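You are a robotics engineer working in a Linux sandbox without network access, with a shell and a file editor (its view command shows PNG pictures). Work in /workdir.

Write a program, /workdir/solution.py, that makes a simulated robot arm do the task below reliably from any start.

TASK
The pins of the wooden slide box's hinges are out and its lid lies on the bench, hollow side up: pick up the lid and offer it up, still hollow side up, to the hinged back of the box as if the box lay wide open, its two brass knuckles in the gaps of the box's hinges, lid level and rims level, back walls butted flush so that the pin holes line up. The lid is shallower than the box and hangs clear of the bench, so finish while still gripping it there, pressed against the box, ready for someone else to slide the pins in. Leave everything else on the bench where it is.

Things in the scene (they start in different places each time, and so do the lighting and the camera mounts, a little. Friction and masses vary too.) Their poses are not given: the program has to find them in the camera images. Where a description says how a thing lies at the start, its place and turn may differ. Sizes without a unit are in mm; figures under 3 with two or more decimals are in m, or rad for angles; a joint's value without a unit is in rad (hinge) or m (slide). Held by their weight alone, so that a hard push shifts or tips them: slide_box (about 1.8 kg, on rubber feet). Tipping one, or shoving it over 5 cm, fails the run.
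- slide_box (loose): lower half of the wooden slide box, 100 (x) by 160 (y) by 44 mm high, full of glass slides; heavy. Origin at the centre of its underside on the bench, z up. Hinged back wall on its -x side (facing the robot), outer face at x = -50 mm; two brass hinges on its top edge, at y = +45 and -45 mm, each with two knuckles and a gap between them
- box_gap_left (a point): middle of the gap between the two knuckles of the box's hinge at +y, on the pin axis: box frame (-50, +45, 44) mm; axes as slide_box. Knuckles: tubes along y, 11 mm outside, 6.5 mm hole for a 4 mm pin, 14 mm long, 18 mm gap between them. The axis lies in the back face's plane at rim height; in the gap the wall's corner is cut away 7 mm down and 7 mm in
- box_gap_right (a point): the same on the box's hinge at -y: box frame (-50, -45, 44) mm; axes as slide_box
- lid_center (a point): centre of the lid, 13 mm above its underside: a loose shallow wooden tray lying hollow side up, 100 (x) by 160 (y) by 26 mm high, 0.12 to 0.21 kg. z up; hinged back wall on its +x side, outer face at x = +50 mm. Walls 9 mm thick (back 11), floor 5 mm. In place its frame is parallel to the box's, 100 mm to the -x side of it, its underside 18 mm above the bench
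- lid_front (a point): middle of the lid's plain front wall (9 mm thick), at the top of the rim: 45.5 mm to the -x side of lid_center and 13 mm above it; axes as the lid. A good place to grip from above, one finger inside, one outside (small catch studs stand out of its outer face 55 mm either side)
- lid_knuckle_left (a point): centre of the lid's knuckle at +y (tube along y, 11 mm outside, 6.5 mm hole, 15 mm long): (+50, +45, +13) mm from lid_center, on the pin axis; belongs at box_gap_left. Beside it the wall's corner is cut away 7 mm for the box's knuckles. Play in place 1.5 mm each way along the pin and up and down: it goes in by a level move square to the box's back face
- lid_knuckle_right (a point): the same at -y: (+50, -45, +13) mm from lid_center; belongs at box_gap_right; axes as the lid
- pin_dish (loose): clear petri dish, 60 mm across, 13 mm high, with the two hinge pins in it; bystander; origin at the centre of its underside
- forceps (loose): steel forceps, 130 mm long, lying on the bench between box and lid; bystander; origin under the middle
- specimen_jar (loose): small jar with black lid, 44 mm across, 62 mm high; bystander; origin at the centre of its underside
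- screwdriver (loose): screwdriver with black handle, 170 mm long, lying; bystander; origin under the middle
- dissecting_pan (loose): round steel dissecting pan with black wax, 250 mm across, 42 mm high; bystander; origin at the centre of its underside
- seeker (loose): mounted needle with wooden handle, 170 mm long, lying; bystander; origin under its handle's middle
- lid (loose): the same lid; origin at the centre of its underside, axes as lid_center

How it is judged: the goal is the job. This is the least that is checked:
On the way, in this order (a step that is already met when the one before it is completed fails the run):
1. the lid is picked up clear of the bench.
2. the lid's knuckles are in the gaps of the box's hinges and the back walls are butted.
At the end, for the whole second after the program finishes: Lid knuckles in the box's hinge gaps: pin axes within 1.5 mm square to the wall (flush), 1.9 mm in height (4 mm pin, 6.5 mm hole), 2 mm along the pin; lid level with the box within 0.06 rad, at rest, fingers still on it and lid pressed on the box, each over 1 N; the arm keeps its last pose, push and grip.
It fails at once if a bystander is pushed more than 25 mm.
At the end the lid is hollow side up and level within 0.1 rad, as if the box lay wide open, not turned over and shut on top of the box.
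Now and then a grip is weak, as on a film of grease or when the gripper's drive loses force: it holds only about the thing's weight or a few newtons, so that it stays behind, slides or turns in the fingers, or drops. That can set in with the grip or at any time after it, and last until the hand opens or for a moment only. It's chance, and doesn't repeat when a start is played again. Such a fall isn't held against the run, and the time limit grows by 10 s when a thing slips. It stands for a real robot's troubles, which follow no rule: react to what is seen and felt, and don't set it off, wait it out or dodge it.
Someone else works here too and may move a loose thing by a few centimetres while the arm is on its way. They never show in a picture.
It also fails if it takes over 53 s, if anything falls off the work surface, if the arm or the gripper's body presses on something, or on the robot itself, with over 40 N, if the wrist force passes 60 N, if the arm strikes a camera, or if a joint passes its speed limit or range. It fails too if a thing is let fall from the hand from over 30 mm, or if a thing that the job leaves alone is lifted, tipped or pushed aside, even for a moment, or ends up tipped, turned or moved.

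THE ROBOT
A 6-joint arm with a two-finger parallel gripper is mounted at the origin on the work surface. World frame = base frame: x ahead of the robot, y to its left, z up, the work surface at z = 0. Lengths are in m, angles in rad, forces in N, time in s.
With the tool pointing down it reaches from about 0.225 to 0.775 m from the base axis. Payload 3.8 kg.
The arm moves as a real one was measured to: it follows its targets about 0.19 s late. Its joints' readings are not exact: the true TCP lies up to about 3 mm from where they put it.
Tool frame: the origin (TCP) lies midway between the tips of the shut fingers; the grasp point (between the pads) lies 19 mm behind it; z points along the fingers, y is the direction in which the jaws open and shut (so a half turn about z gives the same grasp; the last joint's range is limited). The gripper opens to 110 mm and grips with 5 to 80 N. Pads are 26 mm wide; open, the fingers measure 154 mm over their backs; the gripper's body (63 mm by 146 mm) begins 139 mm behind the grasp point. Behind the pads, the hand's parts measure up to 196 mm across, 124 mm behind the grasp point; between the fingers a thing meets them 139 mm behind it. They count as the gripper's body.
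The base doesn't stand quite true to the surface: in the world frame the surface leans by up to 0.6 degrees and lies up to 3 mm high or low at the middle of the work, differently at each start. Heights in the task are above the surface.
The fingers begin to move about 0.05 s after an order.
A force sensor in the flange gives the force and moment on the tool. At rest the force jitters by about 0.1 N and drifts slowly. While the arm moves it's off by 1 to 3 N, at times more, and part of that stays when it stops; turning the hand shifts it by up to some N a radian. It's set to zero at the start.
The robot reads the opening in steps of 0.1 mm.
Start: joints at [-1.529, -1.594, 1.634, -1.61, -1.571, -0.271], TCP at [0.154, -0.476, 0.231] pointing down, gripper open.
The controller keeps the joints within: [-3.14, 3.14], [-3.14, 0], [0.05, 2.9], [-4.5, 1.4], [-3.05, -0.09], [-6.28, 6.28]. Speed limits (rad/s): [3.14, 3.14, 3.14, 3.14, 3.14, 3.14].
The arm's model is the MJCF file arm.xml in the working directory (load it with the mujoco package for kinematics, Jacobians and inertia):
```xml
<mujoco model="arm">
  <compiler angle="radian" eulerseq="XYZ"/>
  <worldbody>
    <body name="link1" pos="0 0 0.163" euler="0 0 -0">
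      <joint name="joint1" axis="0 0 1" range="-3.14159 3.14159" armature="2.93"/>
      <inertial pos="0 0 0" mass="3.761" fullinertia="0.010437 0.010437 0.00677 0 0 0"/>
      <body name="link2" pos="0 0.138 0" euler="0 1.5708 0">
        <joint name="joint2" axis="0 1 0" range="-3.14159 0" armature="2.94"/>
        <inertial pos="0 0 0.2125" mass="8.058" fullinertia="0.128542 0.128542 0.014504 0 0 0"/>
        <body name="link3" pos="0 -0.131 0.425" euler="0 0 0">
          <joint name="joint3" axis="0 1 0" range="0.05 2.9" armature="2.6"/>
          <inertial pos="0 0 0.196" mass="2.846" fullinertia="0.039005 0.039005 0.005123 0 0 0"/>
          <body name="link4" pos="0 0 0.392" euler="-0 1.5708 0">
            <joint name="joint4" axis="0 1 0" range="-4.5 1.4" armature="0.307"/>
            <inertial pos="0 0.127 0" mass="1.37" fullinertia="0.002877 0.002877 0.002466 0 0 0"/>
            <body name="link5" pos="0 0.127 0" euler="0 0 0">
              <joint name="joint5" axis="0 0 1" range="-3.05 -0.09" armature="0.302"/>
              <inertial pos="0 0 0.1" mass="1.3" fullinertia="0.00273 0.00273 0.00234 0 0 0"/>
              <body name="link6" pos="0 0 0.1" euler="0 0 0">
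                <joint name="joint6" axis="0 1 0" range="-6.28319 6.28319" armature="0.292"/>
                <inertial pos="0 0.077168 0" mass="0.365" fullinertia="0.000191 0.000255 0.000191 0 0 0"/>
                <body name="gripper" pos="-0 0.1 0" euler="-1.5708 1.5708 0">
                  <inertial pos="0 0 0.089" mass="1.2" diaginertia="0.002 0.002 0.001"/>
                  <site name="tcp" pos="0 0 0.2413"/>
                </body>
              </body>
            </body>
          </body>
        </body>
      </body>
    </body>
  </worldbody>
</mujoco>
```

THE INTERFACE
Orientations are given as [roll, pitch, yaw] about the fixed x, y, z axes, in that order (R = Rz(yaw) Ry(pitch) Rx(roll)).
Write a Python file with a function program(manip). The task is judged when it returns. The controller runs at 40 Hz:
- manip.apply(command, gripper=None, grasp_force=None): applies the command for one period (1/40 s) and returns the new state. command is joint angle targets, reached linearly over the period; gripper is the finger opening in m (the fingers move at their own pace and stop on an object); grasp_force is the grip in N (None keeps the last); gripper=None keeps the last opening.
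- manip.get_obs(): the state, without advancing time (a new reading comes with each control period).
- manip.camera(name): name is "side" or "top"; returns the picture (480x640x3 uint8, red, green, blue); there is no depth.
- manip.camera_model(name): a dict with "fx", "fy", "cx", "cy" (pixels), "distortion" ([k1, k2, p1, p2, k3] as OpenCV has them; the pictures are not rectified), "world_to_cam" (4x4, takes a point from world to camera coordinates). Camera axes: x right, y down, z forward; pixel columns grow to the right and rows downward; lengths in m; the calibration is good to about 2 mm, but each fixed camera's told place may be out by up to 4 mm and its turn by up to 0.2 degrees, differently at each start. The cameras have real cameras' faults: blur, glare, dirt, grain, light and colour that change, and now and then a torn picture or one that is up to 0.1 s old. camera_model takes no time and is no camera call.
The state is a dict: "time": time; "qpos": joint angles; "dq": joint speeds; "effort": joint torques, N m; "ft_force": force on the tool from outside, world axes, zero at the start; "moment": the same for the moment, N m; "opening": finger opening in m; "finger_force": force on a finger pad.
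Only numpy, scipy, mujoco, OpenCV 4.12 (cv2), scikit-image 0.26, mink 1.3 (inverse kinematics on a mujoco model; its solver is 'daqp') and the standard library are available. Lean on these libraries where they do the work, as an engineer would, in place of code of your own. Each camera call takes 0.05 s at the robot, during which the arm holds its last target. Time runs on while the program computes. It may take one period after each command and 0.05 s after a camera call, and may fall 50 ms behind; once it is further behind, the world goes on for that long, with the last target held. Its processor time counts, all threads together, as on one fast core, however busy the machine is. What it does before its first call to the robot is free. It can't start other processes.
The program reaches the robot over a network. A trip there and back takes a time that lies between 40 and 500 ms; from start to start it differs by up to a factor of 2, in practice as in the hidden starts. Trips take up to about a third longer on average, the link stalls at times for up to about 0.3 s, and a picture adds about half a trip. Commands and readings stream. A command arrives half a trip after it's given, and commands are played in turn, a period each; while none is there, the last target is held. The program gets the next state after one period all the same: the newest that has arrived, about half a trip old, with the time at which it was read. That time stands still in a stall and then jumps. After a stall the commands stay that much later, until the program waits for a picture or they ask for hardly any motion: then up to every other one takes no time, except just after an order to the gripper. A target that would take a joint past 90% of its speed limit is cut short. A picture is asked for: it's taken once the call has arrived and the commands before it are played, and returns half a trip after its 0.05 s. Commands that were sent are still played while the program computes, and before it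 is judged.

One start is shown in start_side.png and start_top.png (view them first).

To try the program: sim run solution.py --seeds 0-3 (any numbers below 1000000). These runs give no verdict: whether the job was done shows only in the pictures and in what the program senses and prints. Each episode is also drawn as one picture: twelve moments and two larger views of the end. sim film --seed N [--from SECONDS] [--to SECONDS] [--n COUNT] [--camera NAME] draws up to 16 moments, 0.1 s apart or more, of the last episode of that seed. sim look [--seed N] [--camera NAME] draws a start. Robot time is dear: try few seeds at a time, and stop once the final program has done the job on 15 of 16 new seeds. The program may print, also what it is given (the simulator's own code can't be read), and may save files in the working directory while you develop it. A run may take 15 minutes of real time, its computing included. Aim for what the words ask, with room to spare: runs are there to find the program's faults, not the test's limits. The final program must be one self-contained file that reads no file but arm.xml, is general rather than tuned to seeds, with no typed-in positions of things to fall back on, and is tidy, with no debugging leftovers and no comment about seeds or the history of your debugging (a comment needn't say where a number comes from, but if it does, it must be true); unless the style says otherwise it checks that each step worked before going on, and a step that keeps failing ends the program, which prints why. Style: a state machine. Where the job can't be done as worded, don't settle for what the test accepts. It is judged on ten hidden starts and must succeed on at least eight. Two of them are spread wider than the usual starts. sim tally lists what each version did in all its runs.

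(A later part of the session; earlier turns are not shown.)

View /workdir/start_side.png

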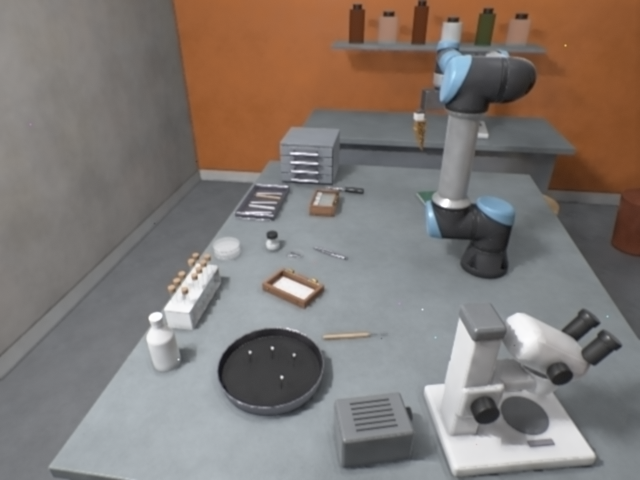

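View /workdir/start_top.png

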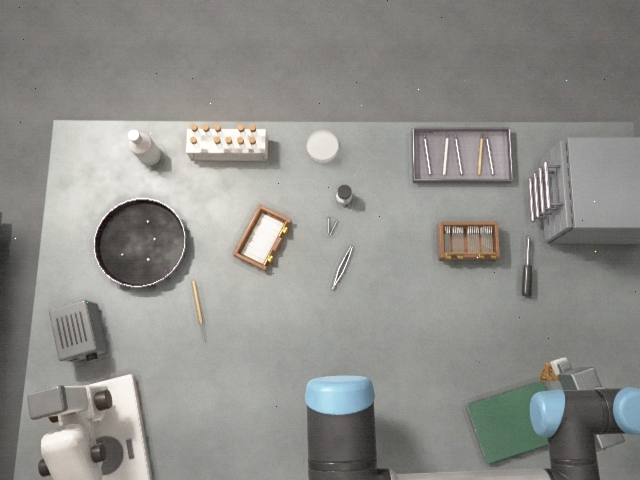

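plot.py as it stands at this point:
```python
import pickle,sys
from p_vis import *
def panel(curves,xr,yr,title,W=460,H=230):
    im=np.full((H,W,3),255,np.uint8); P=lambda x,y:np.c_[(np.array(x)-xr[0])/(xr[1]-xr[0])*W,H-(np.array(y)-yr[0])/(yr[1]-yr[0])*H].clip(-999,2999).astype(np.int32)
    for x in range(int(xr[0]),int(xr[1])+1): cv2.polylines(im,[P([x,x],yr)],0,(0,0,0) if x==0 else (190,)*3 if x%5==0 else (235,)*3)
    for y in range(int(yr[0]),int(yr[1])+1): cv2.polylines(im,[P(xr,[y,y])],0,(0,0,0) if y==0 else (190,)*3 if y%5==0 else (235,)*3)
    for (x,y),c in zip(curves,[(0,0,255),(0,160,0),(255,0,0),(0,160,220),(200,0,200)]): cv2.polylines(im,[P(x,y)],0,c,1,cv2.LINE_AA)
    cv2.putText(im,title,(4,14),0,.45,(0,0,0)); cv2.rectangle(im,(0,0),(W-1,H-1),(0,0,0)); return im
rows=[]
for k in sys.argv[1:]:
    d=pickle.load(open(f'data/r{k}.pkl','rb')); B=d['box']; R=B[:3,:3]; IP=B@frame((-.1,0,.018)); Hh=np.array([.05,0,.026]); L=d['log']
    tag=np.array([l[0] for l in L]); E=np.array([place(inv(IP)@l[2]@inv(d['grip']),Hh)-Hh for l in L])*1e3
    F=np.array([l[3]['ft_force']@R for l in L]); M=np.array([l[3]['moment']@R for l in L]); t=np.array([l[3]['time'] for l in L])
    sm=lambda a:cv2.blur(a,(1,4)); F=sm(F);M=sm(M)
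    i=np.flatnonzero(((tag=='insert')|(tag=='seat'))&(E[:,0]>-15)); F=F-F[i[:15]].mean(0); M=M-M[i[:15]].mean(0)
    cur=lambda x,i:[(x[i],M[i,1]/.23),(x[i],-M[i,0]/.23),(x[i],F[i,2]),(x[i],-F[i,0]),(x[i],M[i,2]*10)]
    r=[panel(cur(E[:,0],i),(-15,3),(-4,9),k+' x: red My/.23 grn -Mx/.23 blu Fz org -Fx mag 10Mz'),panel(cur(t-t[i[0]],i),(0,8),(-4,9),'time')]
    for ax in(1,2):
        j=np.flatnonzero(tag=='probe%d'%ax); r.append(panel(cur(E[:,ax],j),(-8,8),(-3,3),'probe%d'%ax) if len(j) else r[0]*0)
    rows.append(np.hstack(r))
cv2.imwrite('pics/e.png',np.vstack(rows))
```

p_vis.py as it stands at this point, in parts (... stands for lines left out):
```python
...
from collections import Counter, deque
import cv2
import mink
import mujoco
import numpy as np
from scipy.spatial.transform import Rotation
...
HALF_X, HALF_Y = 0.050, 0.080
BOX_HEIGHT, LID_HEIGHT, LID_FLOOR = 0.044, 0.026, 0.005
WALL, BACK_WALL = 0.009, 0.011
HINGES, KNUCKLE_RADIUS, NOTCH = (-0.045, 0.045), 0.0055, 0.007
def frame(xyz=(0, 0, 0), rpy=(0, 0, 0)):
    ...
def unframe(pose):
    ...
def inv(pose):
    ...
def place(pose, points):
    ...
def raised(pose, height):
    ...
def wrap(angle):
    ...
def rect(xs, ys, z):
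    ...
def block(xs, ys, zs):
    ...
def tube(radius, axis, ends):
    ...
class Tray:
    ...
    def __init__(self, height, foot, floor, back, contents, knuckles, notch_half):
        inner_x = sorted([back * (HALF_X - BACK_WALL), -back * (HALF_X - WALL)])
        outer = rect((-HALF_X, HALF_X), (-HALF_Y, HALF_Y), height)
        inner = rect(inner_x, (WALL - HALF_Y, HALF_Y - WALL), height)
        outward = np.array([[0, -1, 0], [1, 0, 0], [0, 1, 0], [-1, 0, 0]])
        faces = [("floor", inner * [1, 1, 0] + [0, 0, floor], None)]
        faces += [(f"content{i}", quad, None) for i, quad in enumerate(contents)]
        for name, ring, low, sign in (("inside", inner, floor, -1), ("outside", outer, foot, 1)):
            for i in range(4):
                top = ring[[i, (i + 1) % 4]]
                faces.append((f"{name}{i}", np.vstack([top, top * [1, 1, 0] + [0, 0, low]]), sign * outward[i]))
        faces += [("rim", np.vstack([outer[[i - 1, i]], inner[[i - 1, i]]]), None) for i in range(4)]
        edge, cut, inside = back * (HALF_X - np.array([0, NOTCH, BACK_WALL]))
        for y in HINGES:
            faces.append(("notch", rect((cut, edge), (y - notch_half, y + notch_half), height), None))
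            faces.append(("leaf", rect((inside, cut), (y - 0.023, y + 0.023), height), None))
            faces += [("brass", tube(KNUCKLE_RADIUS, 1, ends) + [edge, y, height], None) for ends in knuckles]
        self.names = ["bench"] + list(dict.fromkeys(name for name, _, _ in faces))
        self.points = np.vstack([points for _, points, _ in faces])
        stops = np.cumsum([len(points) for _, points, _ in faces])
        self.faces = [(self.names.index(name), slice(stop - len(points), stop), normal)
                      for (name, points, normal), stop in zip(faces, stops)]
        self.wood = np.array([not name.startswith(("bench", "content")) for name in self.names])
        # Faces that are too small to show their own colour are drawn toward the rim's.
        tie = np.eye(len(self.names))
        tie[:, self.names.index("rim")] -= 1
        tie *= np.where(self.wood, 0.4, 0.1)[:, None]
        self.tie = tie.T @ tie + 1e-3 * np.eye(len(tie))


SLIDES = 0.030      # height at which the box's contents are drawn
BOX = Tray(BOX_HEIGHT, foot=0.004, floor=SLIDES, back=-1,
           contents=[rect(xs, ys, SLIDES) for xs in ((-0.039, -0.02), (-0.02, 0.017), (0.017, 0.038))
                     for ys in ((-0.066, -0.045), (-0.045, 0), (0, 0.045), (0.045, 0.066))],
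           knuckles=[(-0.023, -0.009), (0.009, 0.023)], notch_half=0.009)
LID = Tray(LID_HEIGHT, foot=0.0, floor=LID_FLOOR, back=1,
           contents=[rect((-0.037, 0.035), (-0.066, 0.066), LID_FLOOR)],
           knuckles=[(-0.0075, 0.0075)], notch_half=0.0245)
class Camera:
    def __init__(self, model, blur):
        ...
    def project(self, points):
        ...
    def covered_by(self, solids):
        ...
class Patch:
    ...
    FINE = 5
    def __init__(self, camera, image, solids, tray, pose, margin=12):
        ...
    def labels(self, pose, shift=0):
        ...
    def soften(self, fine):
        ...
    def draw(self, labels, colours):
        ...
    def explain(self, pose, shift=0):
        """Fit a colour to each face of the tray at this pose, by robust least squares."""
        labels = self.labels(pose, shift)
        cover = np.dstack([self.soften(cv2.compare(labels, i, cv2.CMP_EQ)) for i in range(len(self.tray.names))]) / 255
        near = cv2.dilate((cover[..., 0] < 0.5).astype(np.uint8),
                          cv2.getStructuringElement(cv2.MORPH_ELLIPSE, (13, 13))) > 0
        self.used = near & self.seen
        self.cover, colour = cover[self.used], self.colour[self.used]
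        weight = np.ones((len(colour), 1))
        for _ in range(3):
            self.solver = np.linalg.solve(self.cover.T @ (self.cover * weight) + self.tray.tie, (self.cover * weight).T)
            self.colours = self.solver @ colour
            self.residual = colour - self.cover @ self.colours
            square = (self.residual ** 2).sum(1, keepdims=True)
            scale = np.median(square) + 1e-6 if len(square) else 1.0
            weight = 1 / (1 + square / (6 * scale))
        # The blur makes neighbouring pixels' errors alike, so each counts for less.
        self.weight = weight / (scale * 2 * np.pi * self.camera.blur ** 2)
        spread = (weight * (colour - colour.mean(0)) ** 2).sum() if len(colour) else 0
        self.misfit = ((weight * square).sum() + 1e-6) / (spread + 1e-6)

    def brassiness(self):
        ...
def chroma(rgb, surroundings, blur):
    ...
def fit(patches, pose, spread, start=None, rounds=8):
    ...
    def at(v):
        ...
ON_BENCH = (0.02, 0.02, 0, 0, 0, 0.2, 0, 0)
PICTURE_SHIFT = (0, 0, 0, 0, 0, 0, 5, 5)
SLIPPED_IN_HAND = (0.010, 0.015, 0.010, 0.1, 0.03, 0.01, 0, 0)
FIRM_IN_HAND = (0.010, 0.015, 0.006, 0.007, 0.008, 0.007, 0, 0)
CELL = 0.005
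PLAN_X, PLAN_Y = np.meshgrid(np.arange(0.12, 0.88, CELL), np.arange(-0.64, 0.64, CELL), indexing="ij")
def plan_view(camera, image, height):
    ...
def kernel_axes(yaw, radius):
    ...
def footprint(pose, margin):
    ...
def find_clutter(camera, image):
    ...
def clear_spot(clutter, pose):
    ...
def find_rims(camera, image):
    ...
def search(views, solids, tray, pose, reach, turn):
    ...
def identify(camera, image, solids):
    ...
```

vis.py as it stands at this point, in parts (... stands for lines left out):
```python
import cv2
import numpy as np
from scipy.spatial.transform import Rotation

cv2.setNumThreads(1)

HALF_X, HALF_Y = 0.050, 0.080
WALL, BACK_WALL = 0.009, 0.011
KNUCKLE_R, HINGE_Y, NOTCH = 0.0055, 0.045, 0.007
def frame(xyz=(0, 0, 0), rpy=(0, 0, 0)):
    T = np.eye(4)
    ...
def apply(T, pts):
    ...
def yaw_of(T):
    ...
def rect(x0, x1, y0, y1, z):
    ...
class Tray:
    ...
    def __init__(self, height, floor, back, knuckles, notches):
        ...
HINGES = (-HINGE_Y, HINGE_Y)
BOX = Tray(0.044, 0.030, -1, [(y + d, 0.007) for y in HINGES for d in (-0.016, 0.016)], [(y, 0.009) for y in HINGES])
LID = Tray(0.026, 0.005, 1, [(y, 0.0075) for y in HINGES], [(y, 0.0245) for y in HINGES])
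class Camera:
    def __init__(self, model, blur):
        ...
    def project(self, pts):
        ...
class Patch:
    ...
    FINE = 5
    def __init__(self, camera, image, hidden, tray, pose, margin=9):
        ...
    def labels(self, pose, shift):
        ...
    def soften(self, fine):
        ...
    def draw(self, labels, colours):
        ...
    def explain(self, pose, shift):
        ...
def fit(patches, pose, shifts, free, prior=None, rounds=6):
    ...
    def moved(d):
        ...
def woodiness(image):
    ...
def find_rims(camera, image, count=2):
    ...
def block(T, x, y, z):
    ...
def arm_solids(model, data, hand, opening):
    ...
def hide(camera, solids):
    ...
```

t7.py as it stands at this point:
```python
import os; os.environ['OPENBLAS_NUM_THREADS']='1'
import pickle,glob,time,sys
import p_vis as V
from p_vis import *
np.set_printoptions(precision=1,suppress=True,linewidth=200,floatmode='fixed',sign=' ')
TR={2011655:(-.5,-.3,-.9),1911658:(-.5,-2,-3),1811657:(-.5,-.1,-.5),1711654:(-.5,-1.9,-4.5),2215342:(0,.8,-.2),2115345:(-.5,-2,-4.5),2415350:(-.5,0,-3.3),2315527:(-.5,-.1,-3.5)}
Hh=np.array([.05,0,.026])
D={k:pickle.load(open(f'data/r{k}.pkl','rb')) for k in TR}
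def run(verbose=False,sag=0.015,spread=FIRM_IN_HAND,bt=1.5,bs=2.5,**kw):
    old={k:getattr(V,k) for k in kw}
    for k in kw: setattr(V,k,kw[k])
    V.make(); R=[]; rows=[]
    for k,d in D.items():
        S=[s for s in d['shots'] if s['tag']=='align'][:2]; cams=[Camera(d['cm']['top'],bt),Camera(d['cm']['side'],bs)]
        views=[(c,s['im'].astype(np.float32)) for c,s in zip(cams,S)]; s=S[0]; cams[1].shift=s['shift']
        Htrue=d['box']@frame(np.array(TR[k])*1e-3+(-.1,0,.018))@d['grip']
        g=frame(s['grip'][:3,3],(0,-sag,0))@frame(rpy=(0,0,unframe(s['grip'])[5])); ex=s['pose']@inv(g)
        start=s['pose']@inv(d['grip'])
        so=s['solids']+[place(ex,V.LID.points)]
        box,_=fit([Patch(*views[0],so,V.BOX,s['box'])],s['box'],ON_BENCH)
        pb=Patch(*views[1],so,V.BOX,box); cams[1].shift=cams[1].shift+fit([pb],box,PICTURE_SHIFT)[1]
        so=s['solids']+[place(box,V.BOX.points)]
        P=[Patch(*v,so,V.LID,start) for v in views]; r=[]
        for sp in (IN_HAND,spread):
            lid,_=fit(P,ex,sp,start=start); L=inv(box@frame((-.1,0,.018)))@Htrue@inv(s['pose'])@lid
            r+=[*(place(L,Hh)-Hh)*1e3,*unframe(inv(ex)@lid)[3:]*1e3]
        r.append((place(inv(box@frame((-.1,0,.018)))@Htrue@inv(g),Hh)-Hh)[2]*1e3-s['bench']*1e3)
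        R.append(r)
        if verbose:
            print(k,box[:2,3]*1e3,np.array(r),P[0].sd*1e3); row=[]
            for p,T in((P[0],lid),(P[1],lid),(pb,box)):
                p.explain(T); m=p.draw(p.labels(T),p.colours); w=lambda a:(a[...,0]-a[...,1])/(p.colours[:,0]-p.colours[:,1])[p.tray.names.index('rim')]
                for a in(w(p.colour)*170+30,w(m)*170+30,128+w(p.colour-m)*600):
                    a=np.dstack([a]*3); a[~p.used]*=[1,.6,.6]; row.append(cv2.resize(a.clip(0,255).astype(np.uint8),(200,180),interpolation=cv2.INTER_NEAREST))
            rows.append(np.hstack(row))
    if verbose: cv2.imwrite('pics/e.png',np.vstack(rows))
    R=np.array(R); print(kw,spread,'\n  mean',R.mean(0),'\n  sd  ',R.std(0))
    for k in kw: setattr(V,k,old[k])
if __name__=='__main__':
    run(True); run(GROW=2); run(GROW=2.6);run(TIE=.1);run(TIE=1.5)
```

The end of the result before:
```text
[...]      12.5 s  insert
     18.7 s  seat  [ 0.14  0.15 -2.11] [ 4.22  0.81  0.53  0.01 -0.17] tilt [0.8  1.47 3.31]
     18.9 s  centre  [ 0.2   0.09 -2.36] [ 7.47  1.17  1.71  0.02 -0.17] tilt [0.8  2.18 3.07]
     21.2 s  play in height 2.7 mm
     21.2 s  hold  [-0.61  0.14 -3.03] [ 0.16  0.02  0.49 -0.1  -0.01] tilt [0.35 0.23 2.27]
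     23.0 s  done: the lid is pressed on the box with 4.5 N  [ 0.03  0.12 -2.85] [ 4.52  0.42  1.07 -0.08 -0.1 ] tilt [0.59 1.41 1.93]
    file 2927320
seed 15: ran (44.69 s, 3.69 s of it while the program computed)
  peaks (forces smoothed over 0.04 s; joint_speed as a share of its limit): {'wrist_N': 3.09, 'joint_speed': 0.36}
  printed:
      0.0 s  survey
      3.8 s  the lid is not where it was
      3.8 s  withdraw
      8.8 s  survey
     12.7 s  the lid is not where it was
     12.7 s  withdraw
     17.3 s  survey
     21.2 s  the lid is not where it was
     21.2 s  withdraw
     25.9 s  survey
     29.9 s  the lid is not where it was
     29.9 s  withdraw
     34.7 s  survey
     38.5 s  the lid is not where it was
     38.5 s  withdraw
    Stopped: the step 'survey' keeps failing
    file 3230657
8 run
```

```bash
cd /workdir; cat > plot.py <<'E'
import pickle,sys
from p_vis import *
def panel(curves,xr,yr,title,W=900,H=260):
    im=np.full((H,W,3),255,np.uint8); P=lambda x,y:np.c_[(np.array(x)-xr[0])/(xr[1]-xr[0])*W,H-(np.array(y)-yr[0])/(yr[1]-yr[0])*H].clip(-999,2999).astype(np.int32)
    for x in range(int(xr[0]),int(xr[1])+1): cv2.polylines(im,[P([x,x],yr)],0,(0,0,0) if x==0 else (190,)*3 if x%5==0 else (235,)*3)
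    for y in range(int(yr[0]),int(yr[1])+1): cv2.polylines(im,[P(xr,[y,y])],0,(0,0,0) if y==0 else (190,)*3 if y%5==0 else (235,)*3)
    for (x,y),c in zip(curves,[(0,0,255),(0,160,0),(255,0,0),(0,160,220),(200,0,200),(0,0,0),(160,160,0)]): cv2.polylines(im,[P(x,y)],0,c,1,cv2.LINE_AA)
    cv2.putText(im,title,(4,14),0,.45,(0,0,0)); cv2.rectangle(im,(0,0),(W-1,H-1),(0,0,0)); return im
rows=[]
for k in sys.argv[1:]:
    d=pickle.load(open(f'data/r{k}.pkl','rb')); B=d['box']; R=B[:3,:3]; IP=B@frame((-.1,0,.018)); Hh=np.array([.05,0,.026]); L=d['log']
    tag=np.array([l[0] for l in L]); E=np.array([place(inv(IP)@l[2]@inv(d['grip']),Hh)-Hh for l in L])*1e3
    F=np.array([l[3]['ft_force']@R for l in L]); M=np.array([l[3]['moment']@R for l in L]); t=np.array([l[3]['time'] for l in L])
    sm=lambda a:cv2.blur(a,(1,4)); F=sm(F);M=sm(M)
    i=np.arange(np.flatnonzero(E[:,0]<-13.2)[-1]-8,len(L)); F=F-F[i[:10]].mean(0); M=M-M[i[:10]].mean(0); x=np.arange(len(i))/40
    rows.append(panel([(x,(M[i,1]+.095*F[i,2])/.322),(x,M[i,0]/.322),(x,F[i,2]),(x,E[i,2]),(x,(M[i,2]-.095*M[i,0]/.322)*10),(x,E[i,0]),(x,(np.diff(t,prepend=0)[i]==0)*1-6)],(0,13),(-6,12),k+' red push grn side blu Fz org z mag 10tz blk x'))
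rows+=[rows[0]*0]*(len(rows)%2)
cv2.imwrite('pics/e.png',np.vstack([np.hstack(rows[i:i+2]) for i in range(0,len(rows),2)]))
E
python plot.py 2724956 3124955 2624954 2524958 2827314 3027317 2927320
cat > show.py <<'E'
import pickle,sys
from p_vis import *
d=pickle.load(open(f'data/r{sys.argv[1]}.pkl','rb')); t=[]
for s in [d['shots'][int(i)] for i in sys.argv[2:]]:
    c=Camera(d['cm'][s['cam']],1); c.shift=s['shift']*(s['cam']=='side'); im=s['im'][...,::-1].copy()
    for k,h in(('box',.044),('lid',.026)):
        if k in s:
            p=c.project(place(s[k],rect((-.05,.05),(-.08,.08),h))).astype(np.int32)
            for q in p: cv2.circle(im,tuple(q),1,(0,255,0) if k=='lid' else (0,0,255))
    cv2.putText(im,s['tag']+' %.1f'%s['state']['time'],(4,14),0,.5,(0,0,255)); t.append(im)
cv2.imwrite('pics/s.png',np.vstack([np.hstack(t[i:i+2]) for i in range(0,len(t),2)]))
E
python show.py 3230657 0 1 2 3
```

View /workdir/pics/e.png

View /workdir/pics/s.png

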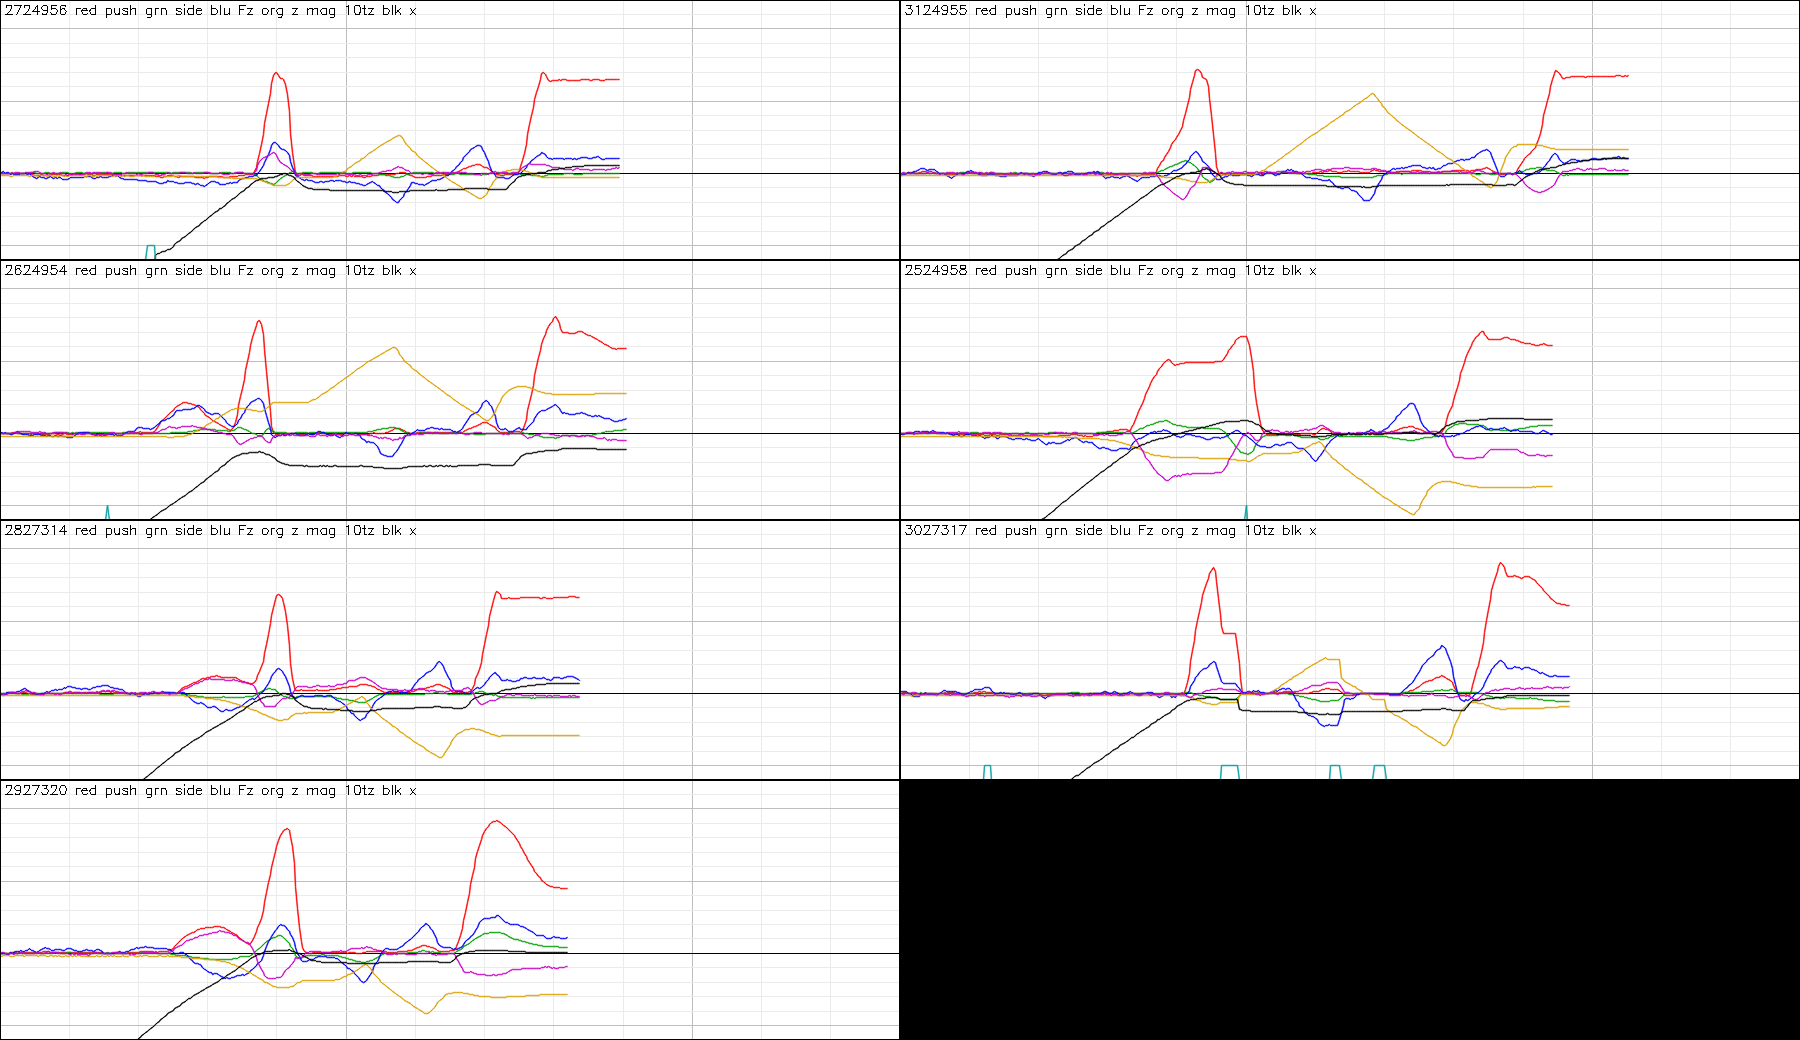

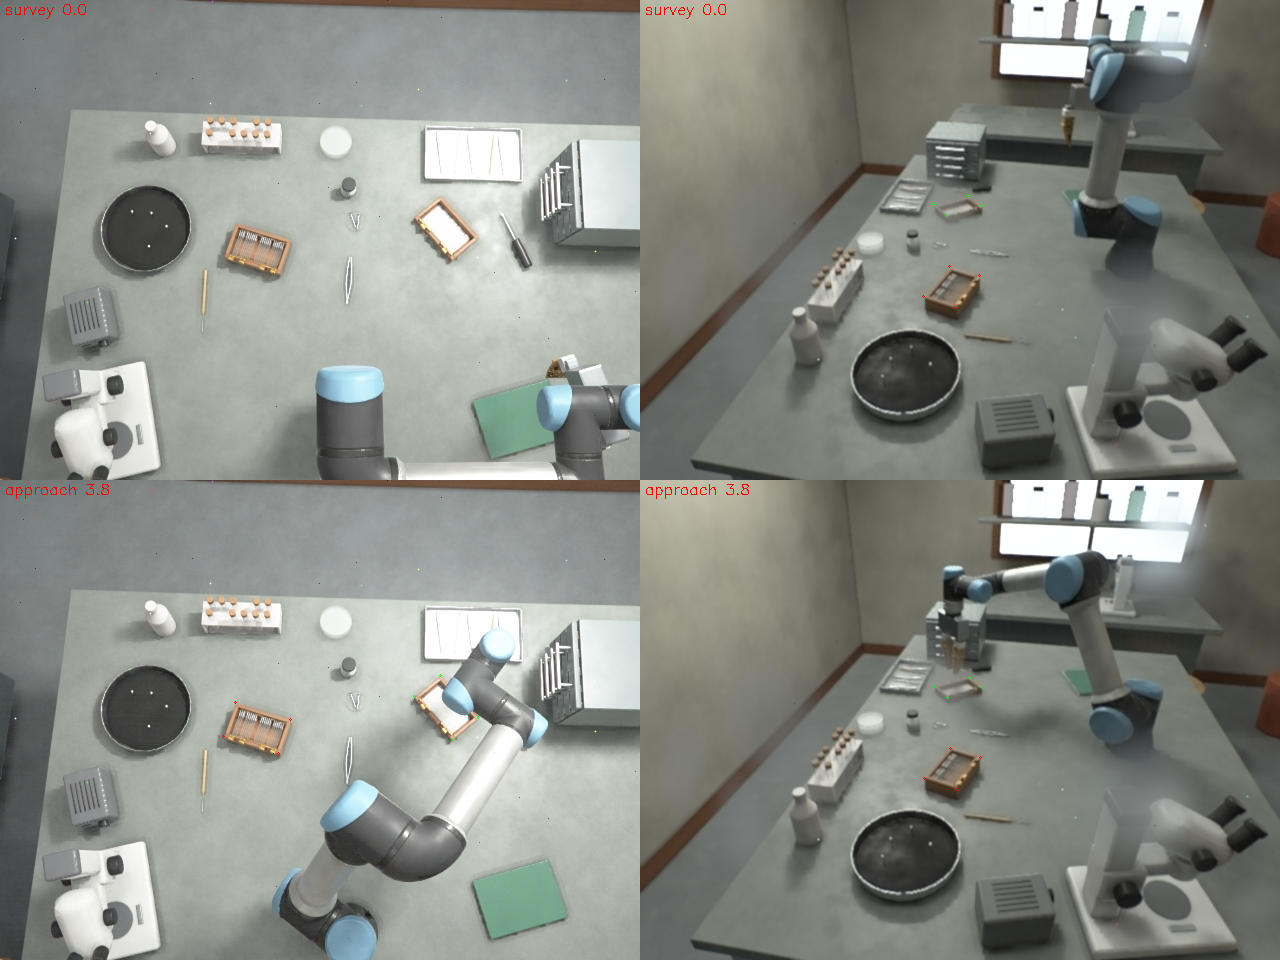

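```bash
cd /workdir; python - <<'E'
s=open('p_vis.py').read()
s=s.replace('''        self.used = near & self.seen
''','''        self.used = near & self.seen
        # Haze and shade change the colours smoothly across the patch.
        ramps = np.dstack(np.meshgrid(*[np.linspace(-1, 1, n) for n in self.size]))
        cover = np.dstack([cover, ramps*RA, ramps * RB* (cover @ self.tray.wood)[..., None]])
''')
s=s.replace("self.tie = tie.T @ tie + 1e-3 * np.eye(len(tie))","self.tie = block_diag(tie.T @ tie + 1e-3 * np.eye(len(tie)), np.eye(4))")
s=s.replace("from scipy.spatial","from scipy.linalg import block_diag\nfrom scipy.spatial").replace("SLIDES = 0.030","RA=RB=1\nSLIDES = 0.030")
open('p_vis.py','w').write(s)
E
cat > t7.py <<'E'
import os; os.environ['OPENBLAS_NUM_THREADS']='1'
import pickle,glob,time,sys
import p_vis as V
from p_vis import *
from multiprocessing import Pool
np.set_printoptions(precision=1,suppress=True,linewidth=200,floatmode='fixed',sign=' ')
n=np.nan
TR={2011655:(-.5,-.3,-.9),1911658:(-.5,-2,-3),1811657:(-.5,-.1,-.5),1711654:(-.5,-1.9,-4.5),2215342:(0,.8,-.2),2115345:(-.5,-2,-4.5),2415350:(-.5,0,-3.3),2315527:(-.5,-.1,-3.5),
2724956:(-.3,0,-.1),3124955:(0,0,1.9),2624954:(-1.4,0,3),2524958:(0,0,-3.5),2827314:(-.2,0,-2.7),3027317:(-.4,0,-.7),2927320:(0,0,-2.7)}
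Hh=np.array([.05,0,.026])
D={k:pickle.load(open(f'data/r{k}.pkl','rb')) for k in TR}
def one(a):
    k,spread,bt,bs,kw=a; d=D[k]
    for x in kw: setattr(V,x,kw[x])
    S=[s for s in d['shots'] if s['tag']=='align'][-2:]; cams=[Camera(d['cm']['top'],bt),Camera(d['cm']['side'],bs)]
    views=[(c,s['im'].astype(np.float32)) for c,s in zip(cams,S)]; s=S[0]; cams[1].shift=s['shift'].copy()
    Htrue=d['box']@frame(np.array(TR[k])*1e-3+(-.1,0,.018))@d['grip']
    g=frame((-.0455,0,.0065),(0,-.013,0))@frame(rpy=(0,0,0 if s['grip'][0,0]>0 else np.pi)); ex=raised(s['pose']@inv(g),-s['bench'])
    start=s['pose']@inv(d['grip'])
    so=s['solids']+[place(start,V.LID.points)]
    box,_=fit([Patch(*views[0],so,V.BOX,s['box'])],s['box'],ON_BENCH)
    pb=Patch(*views[1],so,V.BOX,box); cams[1].shift=cams[1].shift+fit([pb],box,PICTURE_SHIFT)[1]
    so=s['solids']+[place(box,V.BOX.points)]
    P=[Patch(*v,so,V.LID,start) for v in views]; r=[]
    for sp in (SLIPPED_IN_HAND,spread):
        lid,_=fit(P,ex,sp,start=start); L=inv(box@frame((-.1,0,.018)))@Htrue@inv(s['pose'])@lid
        r+=[*(place(L,Hh)-Hh)*1e3,*unframe(inv(ex)@lid)[3:]*1e3]
    r.append((place(inv(box@frame((-.1,0,.018)))@Htrue@inv(g),Hh)-Hh)[2]*1e3-s['bench']*1e3)
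    return r+[box[1,3]*100,P[0].misfit*100,P[1].misfit*100,pb.misfit*100]
def run(verbose=False,spread=FIRM_IN_HAND,bt=1.15,bs=2.5,**kw):
    with Pool(4) as p: R=np.array(p.map(one,[(k,spread,bt,bs,kw) for k in TR]))
    if verbose: print(R)
    print(kw,spread,'\n  mean',R.mean(0),'\n  sd  ',R.std(0))
if __name__=='__main__':
    run(True,RA=0,RB=0); run(RA=1,RB=0); run(True,RA=1,RB=1); run(spread=(.01,.015,.001,.005,.005,.007,0,0));run(spread=(.01,.015,.0006,.003,.004,.007,0,0))
E
python t7.py
```

```bash
cd /workdir; python - <<'E'
import pickle,numpy as np
np.set_printoptions(precision=2,suppress=True,linewidth=200)
L=pickle.load(open('data/r3124955.pkl','rb'))['log']
for i,(tag,T,H,o) in enumerate(L):
    t=o['time']
    if (10.6<t<12 and i%2==0) or (24.1<t<28.8 and i%4==0): print(tag,round(t,2),H[:3,3]*1e3,o['ft_force'],o['moment'],round(o['opening']*1e3,1),round(o['finger_force'],1))
E
sim film --seed 9 --from 10.5 --to 30 --n 16 --camera side
```

```text
[[ -0.4  -0.7  -0.4  16.5  -2.2   1.9  -0.6  -0.9   0.1   4.7  -0.0   1.5   1.5  16.2   5.8   0.6   0.7]
 [ -0.9  -0.9  -0.9   4.3  30.5  11.8  -1.2  -0.7   0.7   2.5  11.0  12.5  -1.0 -15.8   0.7   1.0   0.5]
 [ -0.5  -0.5   0.3  -2.6  -3.1   7.9  -0.4  -0.5   0.3  -2.0  -1.9   7.2   2.4  20.2   0.9   0.3   0.5]
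 [ -0.4  -0.4  -1.1  -5.8 -14.0  16.7  -0.3  -0.5  -1.7  -3.3  -3.7  15.1  -1.5 -14.6   0.8   1.2   0.5]
 [ -0.3   0.3   0.4  47.7 -25.9  -1.0  -0.3   0.2   1.3  10.9  -3.7  -4.1  -0.6  20.5   0.5   2.6   1.9]
 [ -0.4  -1.0  -2.6   1.3  12.0  12.1  -0.6  -1.0  -2.1   0.2   6.7  11.0  -4.2 -22.0   1.2   0.5   0.4]
 [ -0.8  -0.2  -2.1  31.0   2.6   8.4  -0.8  -0.2  -1.8  16.9   4.9   7.3   2.2  29.1   2.0   1.5   1.9]
 [ -0.8  -0.0  -1.8  16.4   0.4  13.2  -0.8   0.0  -1.6  12.4  -2.3  12.7  -2.0 -10.7   0.3   1.3   0.5]
 [ -0.2   0.1  -1.5 -15.6  25.4  12.8  -0.3   0.0  -0.3  -5.2   5.9  12.1  -1.4  30.6   0.9   2.7   2.0]
 [ -0.0   0.1   2.4 -20.6   4.5   1.5  -0.0   0.0   2.0 -11.0   1.3   1.9   0.3  -8.1   3.2   1.1   0.4]
 [ -0.9   0.2  -0.0  61.4 -19.9  20.0  -1.4   0.0   2.6  10.3  -4.1  10.4   0.2  16.4   1.3   1.8   1.6]
 [ -0.0  -0.4  -2.3  -9.5 -32.3 -10.6   0.1  -0.1  -3.5  -2.7  -5.0  -6.3  -2.2  31.1  20.7   3.9   1.2]
 [  0.1  -0.1  -3.7  -1.0  28.9   9.6  -0.2  -0.0  -2.7   0.6   7.1   9.7  -0.6 -16.4   0.9   1.8   1.0]
 [ -0.3   0.0  -1.0  -2.8  14.2   7.5  -0.4  -0.0  -0.7  -0.7   5.0   7.4  -1.1  -8.0   3.0   0.6   0.6]
 [  0.1  -0.4  -2.9 -29.1  -3.6  12.4   0.2  -0.4  -3.8 -11.6  -3.5  12.3   0.3 -31.1   1.0   2.5   1.0]]
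{'RA': 0, 'RB': 0} (0.01, 0.015, 0.006, 0.007, 0.008, 0.007, 0, 0) 
  mean [-0.4 -0.3 -1.2  6.1  1.2  8.3 -0.5 -0.3 -0.8  1.5  1.2  7.4 -0.5  2.5  2.9  1.5  1.0] 
  sd   [  0.3   0.4   1.5  24.0  18.4   7.4   0.4   0.4   1.9   8.0   5.0   6.2   1.7  20.7   5.0   1.0   0.6]
{'RA': 1, 'RB': 0} (0.01, 0.015, 0.006, 0.007, 0.008, 0.007, 0, 0) 
  mean [-0.6 -0.3 -1.3  4.2 -1.4  8.3 -0.6 -0.2 -1.0  1.3  0.0  7.3 -0.5  2.5  2.1  1.4  0.9] 
  sd   [  0.4   0.4   1.8  22.8  20.9   6.4   0.5   0.4   2.2   7.1   4.3   5.5   1.7  20.7   3.2   1.0   0.5]
[[ -0.4  -1.9  -1.5  -5.7  -0.4   5.2  -0.4  -1.8  -1.3  -2.4  -1.0   3.8   1.5  16.3   2.3   0.5   0.6]
 [ -1.1  -0.7  -0.7   7.7  12.4  10.2  -1.2  -0.7  -0.5   7.2   5.1  10.9  -1.0 -15.8   0.5   0.5   0.4]
 [ -0.6  -0.3  -0.0  -3.2  -2.2   8.4  -0.6  -0.3  -0.0  -2.0  -1.7   8.0   2.4  20.2   0.8   0.2   0.5]
 [ -0.7  -0.4  -0.9 -19.4  -6.4  14.8  -0.7  -0.5  -1.4  -9.7  -1.1  13.6  -1.5 -14.6   0.6   0.9   0.4]
 [ -0.6  -0.0   2.0  28.6 -34.3  -4.7  -0.5  -0.0   2.0   8.7  -5.4  -4.5  -0.6  20.5   0.5   1.9   1.5]
 [ -0.9  -0.5  -2.2  -0.3   2.1   9.9  -1.0  -0.6  -2.2   0.2   0.9   9.3  -4.2 -22.1   1.3   0.3   0.3]
 [ -0.9  -0.4  -2.8  22.0  -2.4   4.3  -0.9  -0.4  -2.7  11.3   0.9   4.2   2.2  29.1   1.7   1.3   1.5]
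 [ -1.0   0.0  -1.3   6.7   8.0  11.8  -1.1   0.0  -1.1   3.6   3.0  11.4  -2.0 -10.7   0.3   0.8   0.4]
 [ -0.1  -0.1  -4.5  -3.6  38.8  13.1  -0.1  -0.3  -3.5  -2.2   9.4  12.3  -1.4  30.6   0.6   2.1   1.4]
 [ -0.3  -0.0   1.3 -12.1   4.0   0.9  -0.3  -0.1   1.0  -6.4   1.6   1.0   0.3  -8.1   3.1   0.7   0.4]
 [ -1.8   0.0   5.3   6.9 -26.0   8.3  -1.6   0.1   4.6   1.6  -4.5   7.5   0.2  16.3   0.8   1.1   1.3]
 [ -0.5   0.6  -0.1 -28.3 -53.7  -5.3  -0.3   1.0  -2.0  -6.2  -8.4  -0.7  -2.2  31.2  11.6   3.3   0.8]
 [ -0.5   0.0  -2.0  -7.7  16.6   7.9  -0.5  -0.0  -1.9  -2.0   2.3   8.2  -0.6 -16.4   0.7   1.2   0.8]
 [ -0.5   0.1  -1.6  -1.9  13.5   6.7  -0.6   0.0  -1.2  -0.4   4.4   6.8  -1.1  -8.0   2.9   0.6   0.5]
 [  0.2  -0.1  -3.4 -18.4 -11.3  14.4   0.1   0.2  -2.7  -9.0  -2.0  12.9   0.3 -31.1   0.7   1.9   0.9]]
{'RA': 1, 'RB': 1} (0.01, 0.015, 0.006, 0.007, 0.008, 0.007, 0, 0) 
  mean [-0.7 -0.3 -0.8 -1.9 -2.7  7.1 -0.6 -0.2 -0.9 -0.5  0.2  7.0 -0.5  2.5  1.9  1.2  0.8] 
  sd   [  0.5   0.5   2.3  14.6  21.6   6.0   0.4   0.6   2.0   6.0   4.3   5.1   1.7  20.7   2.7   0.8   0.4]
{} (0.01, 0.015, 0.001, 0.005, 0.005, 0.007, 0, 0) 
  mean [-0.7 -0.3 -0.8 -1.9 -2.7  7.1 -0.7 -0.2 -0.7 -0.2  0.1  6.8 -0.5  2.5  2.0  1.2  0.8] 
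  sd   [  0.5   0.5   2.3  14.6  21.6   6.0   0.3   0.6   1.4   4.2   2.0   5.3   1.7  20.7   2.9   0.9   0.4]
{} (0.01, 0.015, 0.0006, 0.003, 0.004, 0.007, 0, 0) 
  mean [-0.7 -0.3 -0.8 -1.9 -2.7  7.1 -0.7 -0.1 -0.7 -0.1  0.0  6.7 -0.5  2.5  1.9  1.3  0.8] 
  sd   [  0.5   0.5   2.3  14.6  21.6   6.0   0.3   0.7   1.2   1.9   1.3   5.4   1.7  20.7   2.9   0.9   0.4]
```

```text
carry 10.63 [469.98  74.07  80.07] [-0.64  1.8  -4.02] [-0.08  0.06  0.02] 6.4 80.0
carry 10.68 [453.75  59.97  80.09] [-2.05  0.35 -3.66] [-0.1   0.12  0.01] 6.4 80.0
carry 10.73 [438.48  45.66  80.04] [-0.09  1.24 -2.62] [-0.11  0.14  0.05] 6.4 80.0
carry 10.78 [424.32  31.32  79.92] [-2.34  0.37 -3.32] [-0.14  0.19  0.02] 6.4 80.0
carry 10.84 [409.45  14.75  79.69] [-0.57  0.25 -1.29] [-0.15  0.21  0.01] 6.4 80.0
carry 10.88 [399.99   3.15  79.5 ] [ 0.13 -0.24 -1.7 ] [-0.16  0.24  0.01] 6.4 80.0
carry 10.93 [389.99 -10.39  79.26] [-0.74 -0.27 -1.42] [-0.18  0.23  0.  ] 6.4 80.0
carry 10.98 [381.44 -23.41  79.01] [-0.39  1.24 -1.17] [-0.19  0.25  0.  ] 6.4 80.0
carry 11.03 [374.28 -35.8   78.8 ] [-1.2   0.89 -3.18] [-0.2   0.24  0.01] 6.4 80.0
carry 11.07 [369.31 -45.56  78.64] [-3.11  1.38 -2.14] [-0.21  0.23 -0.01] 6.4 80.0
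carry 11.13 [363.73 -58.26  78.47] [-1.73 -0.33 -1.58] [-0.21  0.22 -0.01] 6.4 80.0
carry 11.19 [359.55 -69.72  78.35] [ 0.33 -0.47 -1.79] [-0.22  0.2   0.01] 6.4 80.0
carry 11.23 [357.36 -77.12  78.33] [ 0.21 -0.68 -3.06] [-0.24  0.19 -0.03] 6.4 80.0
carry 11.28 [355.54 -83.71  78.24] [-0.04  0.17 -2.33] [-0.22  0.18 -0.02] 6.4 80.0
carry 11.34 [353.54 -92.74  78.18] [-0.77 -0.99 -2.7 ] [-0.21  0.17 -0.02] 6.4 80.0
carry 11.38 [352.71 -97.41  78.15] [-0.34 -2.07 -2.4 ] [-0.2   0.15 -0.01] 6.4 80.0
carry 11.43 [ 352.1  -101.32   78.12] [-0.25 -1.56 -2.56] [-0.19  0.15 -0.01] 6.4 80.0
inspect 11.47 [ 351.59 -105.08   78.1 ] [-0.46 -1.83 -1.64] [-0.18  0.14 -0.01] 6.4 80.0
inspect 11.53 [ 351.24 -108.27   78.12] [ 0.65 -1.15 -2.13] [-0.14 -0.02 -0.04] 5.6 63.7
inspect 11.58 [ 351.05 -110.11   78.11] [-0.3  -1.03 -1.42] [-0.08  0.14 -0.01] 7.3 18.8
recover 11.63 [ 350.98 -111.32   78.13] [-0.59 -0.97 -1.75] [-0.06  0.02  0.01] 7.0 14.4
recover 11.68 [ 350.95 -112.09   78.17] [-0.91 -0.54 -0.82] [-0.02 -0.   -0.02] 3.4 0.0
recover 11.72 [ 350.95 -112.51   78.21] [-0.53 -0.54 -0.9 ] [-0.02  0.02 -0.01] 1.5 0.0
recover 11.78 [ 350.92 -112.85   78.22] [-0.72 -0.48 -0.7 ] [-0.    0.02  0.  ] 0.5 0.0
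recover 11.83 [ 350.91 -113.01   78.22] [-0.4  -0.23 -0.54] [-0.01  0.01 -0.01] 0.5 0.0
recover 11.88 [ 350.9  -113.11   78.22] [-0.7  -0.29 -0.78] [-0.    0.01 -0.02] 0.5 0.0
recover 11.94 [ 350.9  -113.17   78.22] [-0.31 -0.6  -0.76] [-0.    0.02  0.01] 0.5 0.0
recover 11.98 [ 350.9  -113.19   78.22] [-0.41 -0.5  -0.8 ] [-0.    0.01  0.  ] 0.5 0.0
recover 24.56 [ 350.68 -113.     80.04] [-0.54 -0.68 -2.31] [-0.04  0.11  0.01] 6.2 42.1
recover 24.67 [ 350.68 -113.     80.03] [-0.39 -0.68 -2.26] [-0.03  0.12 -0.  ] 6.2 42.0
recover 24.77 [ 350.57 -113.04   79.46] [-0.31 -0.59 -2.03] [-0.03  0.13  0.  ] 6.2 42.0
recover 24.87 [ 350.25 -113.04   78.27] [-0.48 -0.21 -2.41] [-0.04  0.12  0.01] 6.2 42.0
recover 24.97 [ 350.03 -113.04   77.45] [-1.13 -0.49 -2.22] [-0.03  0.12 -0.01] 6.2 42.0
set_down 25.07 [ 349.95 -113.06   77.1 ] [-0.96 -0.62 -2.25] [-0.04  0.13 -0.01] 6.2 42.1
set_down 25.17 [ 349.93 -113.07   77.  ] [-0.87 -0.49 -2.25] [-0.03  0.12  0.01] 6.2 42.0
set_down 25.27 [ 349.85 -113.01   77.06] [-1.06 -0.52 -2.92] [-0.04  0.14 -0.01] 6.2 42.0
set_down 25.37 [ 349.9  -113.05   78.26] [-0.56 -0.52 -1.94] [-0.02  0.08 -0.02] 6.2 42.1
set_down 25.47 [ 349.5  -112.73   79.38] [ 0.31 -1.23 -2.16] [-0.09 -0.03  0.02] 6.2 42.0
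set_down 25.52 [ 348.02 -111.67   79.67] [ 0.64 -1.39 -2.48] [-0.09 -0.04  0.  ] 6.2 42.0
set_down 25.66 [ 341.4  -106.97   79.96] [-0.14 -0.73 -1.99] [ 0.02  0.15 -0.  ] 6.2 42.0
set_down 25.77 [ 337.53 -104.19   80.09] [-0.82 -1.05 -1.81] [0.03 0.12 0.01] 6.2 42.1
set_down 25.87 [ 335.99 -103.1    78.65] [-0.96 -0.85 -1.71] [0.02 0.13 0.02] 6.2 42.1
set_down 25.98 [ 335.56 -102.82   72.08] [-0.29 -0.15 -0.54] [-0.    0.09 -0.01] 6.2 42.0
set_down 26.07 [ 335.41 -102.72   61.96] [-0.01 -0.38 -1.74] [-0.04  0.09 -0.01] 6.2 42.0
set_down 26.17 [ 335.19 -102.56   49.83] [ 0.38 -0.74 -2.89] [-0.03  0.1  -0.  ] 6.2 42.0
set_down 26.27 [ 334.95 -102.37   41.23] [-0.06 -0.22 -3.17] [-0.02  0.11  0.  ] 6.2 42.0
set_down 26.36 [ 334.96 -102.38   37.56] [ 0.1  -0.42 -1.97] [-0.05  0.09 -0.  ] 6.2 42.1
set_down 26.47 [ 334.97 -102.38   35.69] [ 0.28 -0.16 -1.61] [-0.04  0.07 -0.01] 6.2 42.1
set_down 26.57 [ 335.   -102.4    34.03] [ 0.04 -0.43 -2.04] [-0.01  0.08  0.01] 6.2 42.0
set_down 26.67 [ 335.   -102.41   32.07] [-0.7  -0.92 -2.1 ] [-0.01  0.09 -0.01] 6.2 42.0
set_down 26.77 [ 334.99 -102.4    29.96] [-0.93 -0.3  -2.2 ] [-0.02  0.09 -0.01] 6.2 42.0
set_down 26.87 [ 334.99 -102.39   27.79] [-0.42 -0.12 -1.94] [-0.03  0.09 -0.01] 6.2 42.0
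set_down 26.97 [ 334.98 -102.39   25.59] [-0.32 -0.6  -1.85] [-0.04  0.08 -0.02] 6.2 42.0
set_down 27.07 [ 334.98 -102.39   23.4 ] [-0.37 -0.8  -1.44] [-0.03  0.09  0.02] 6.2 42.0
set_down 27.17 [ 334.98 -102.39   21.2 ] [-0.58 -0.74 -1.95] [-0.02  0.08 -0.02] 6.2 42.0
set_down 27.27 [ 334.99 -102.4    19.01] [-0.9  -0.62 -1.62] [-0.02  0.09 -0.02] 6.2 42.0
set_down 27.37 [ 334.99 -102.4    16.81] [-0.29 -1.02 -1.54] [-0.03  0.09 -0.01] 6.2 42.0
set_down 27.47 [ 334.99 -102.4    14.61] [ 0.62 -0.54 -1.69] [-0.02  0.09  0.01] 6.2 42.0
set_down 27.57 [ 334.97 -102.38   12.5 ] [-0.34 -0.74 -1.84] [-0.03  0.08  0.  ] 6.2 42.0
set_down 27.68 [ 334.97 -102.38   10.81] [-0.08 -0.48 -1.88] [-0.04  0.09 -0.01] 6.2 42.0
set_down 27.77 [ 334.97 -102.38    9.6 ] [ 0.16 -0.36 -2.22] [-0.03  0.08  0.01] 6.2 42.0
set_down 27.88 [ 334.97 -102.39    8.52] [-0.32 -0.44 -2.44] [-0.03  0.09  0.01] 6.2 42.0
set_down 27.96 [ 334.98 -102.39    7.67] [-0.81 -0.82 -2.27] [-0.04  0.08  0.  ] 6.2 42.0
set_down 28.07 [ 334.97 -102.39    6.57] [-0.72 -0.57 -2.39] [-0.02  0.07 -0.02] 6.2 42.0
set_down 28.17 [ 335.01 -102.41    5.59] [-0.59 -0.46 -0.95] [-0.03  0.07  0.  ] 6.2 42.0
release 28.27 [ 335.18 -102.57    4.78] [-1.62  0.02  5.99] [0.2  0.49 0.  ] 6.2 42.4
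release 28.37 [ 335.33 -102.75    3.97] [-2.18  0.03  9.83] [0.16 0.77 0.03] 6.3 42.6
release 28.47 [ 335.13 -102.65    3.98] [-1.67 -0.78  2.22] [-0.07  0.37 -0.  ] 17.9 2.0
release 28.57 [ 335.13 -102.51    4.55] [-0.39 -0.43 -0.01] [-0.02  0.08  0.  ] 41.9 0.9
release 28.67 [ 335.11 -102.51    4.86] [-0.47 -0.29  0.04] [-0.02  0.06 -0.01] 45.5 0.1
release 28.76 [ 335.12 -102.49    5.  ] [-0.48 -0.38 -0.39] [-0.02 -0.01  0.  ] 46.0 0.0
picture: /workdir/pics/part_0_9.png
```

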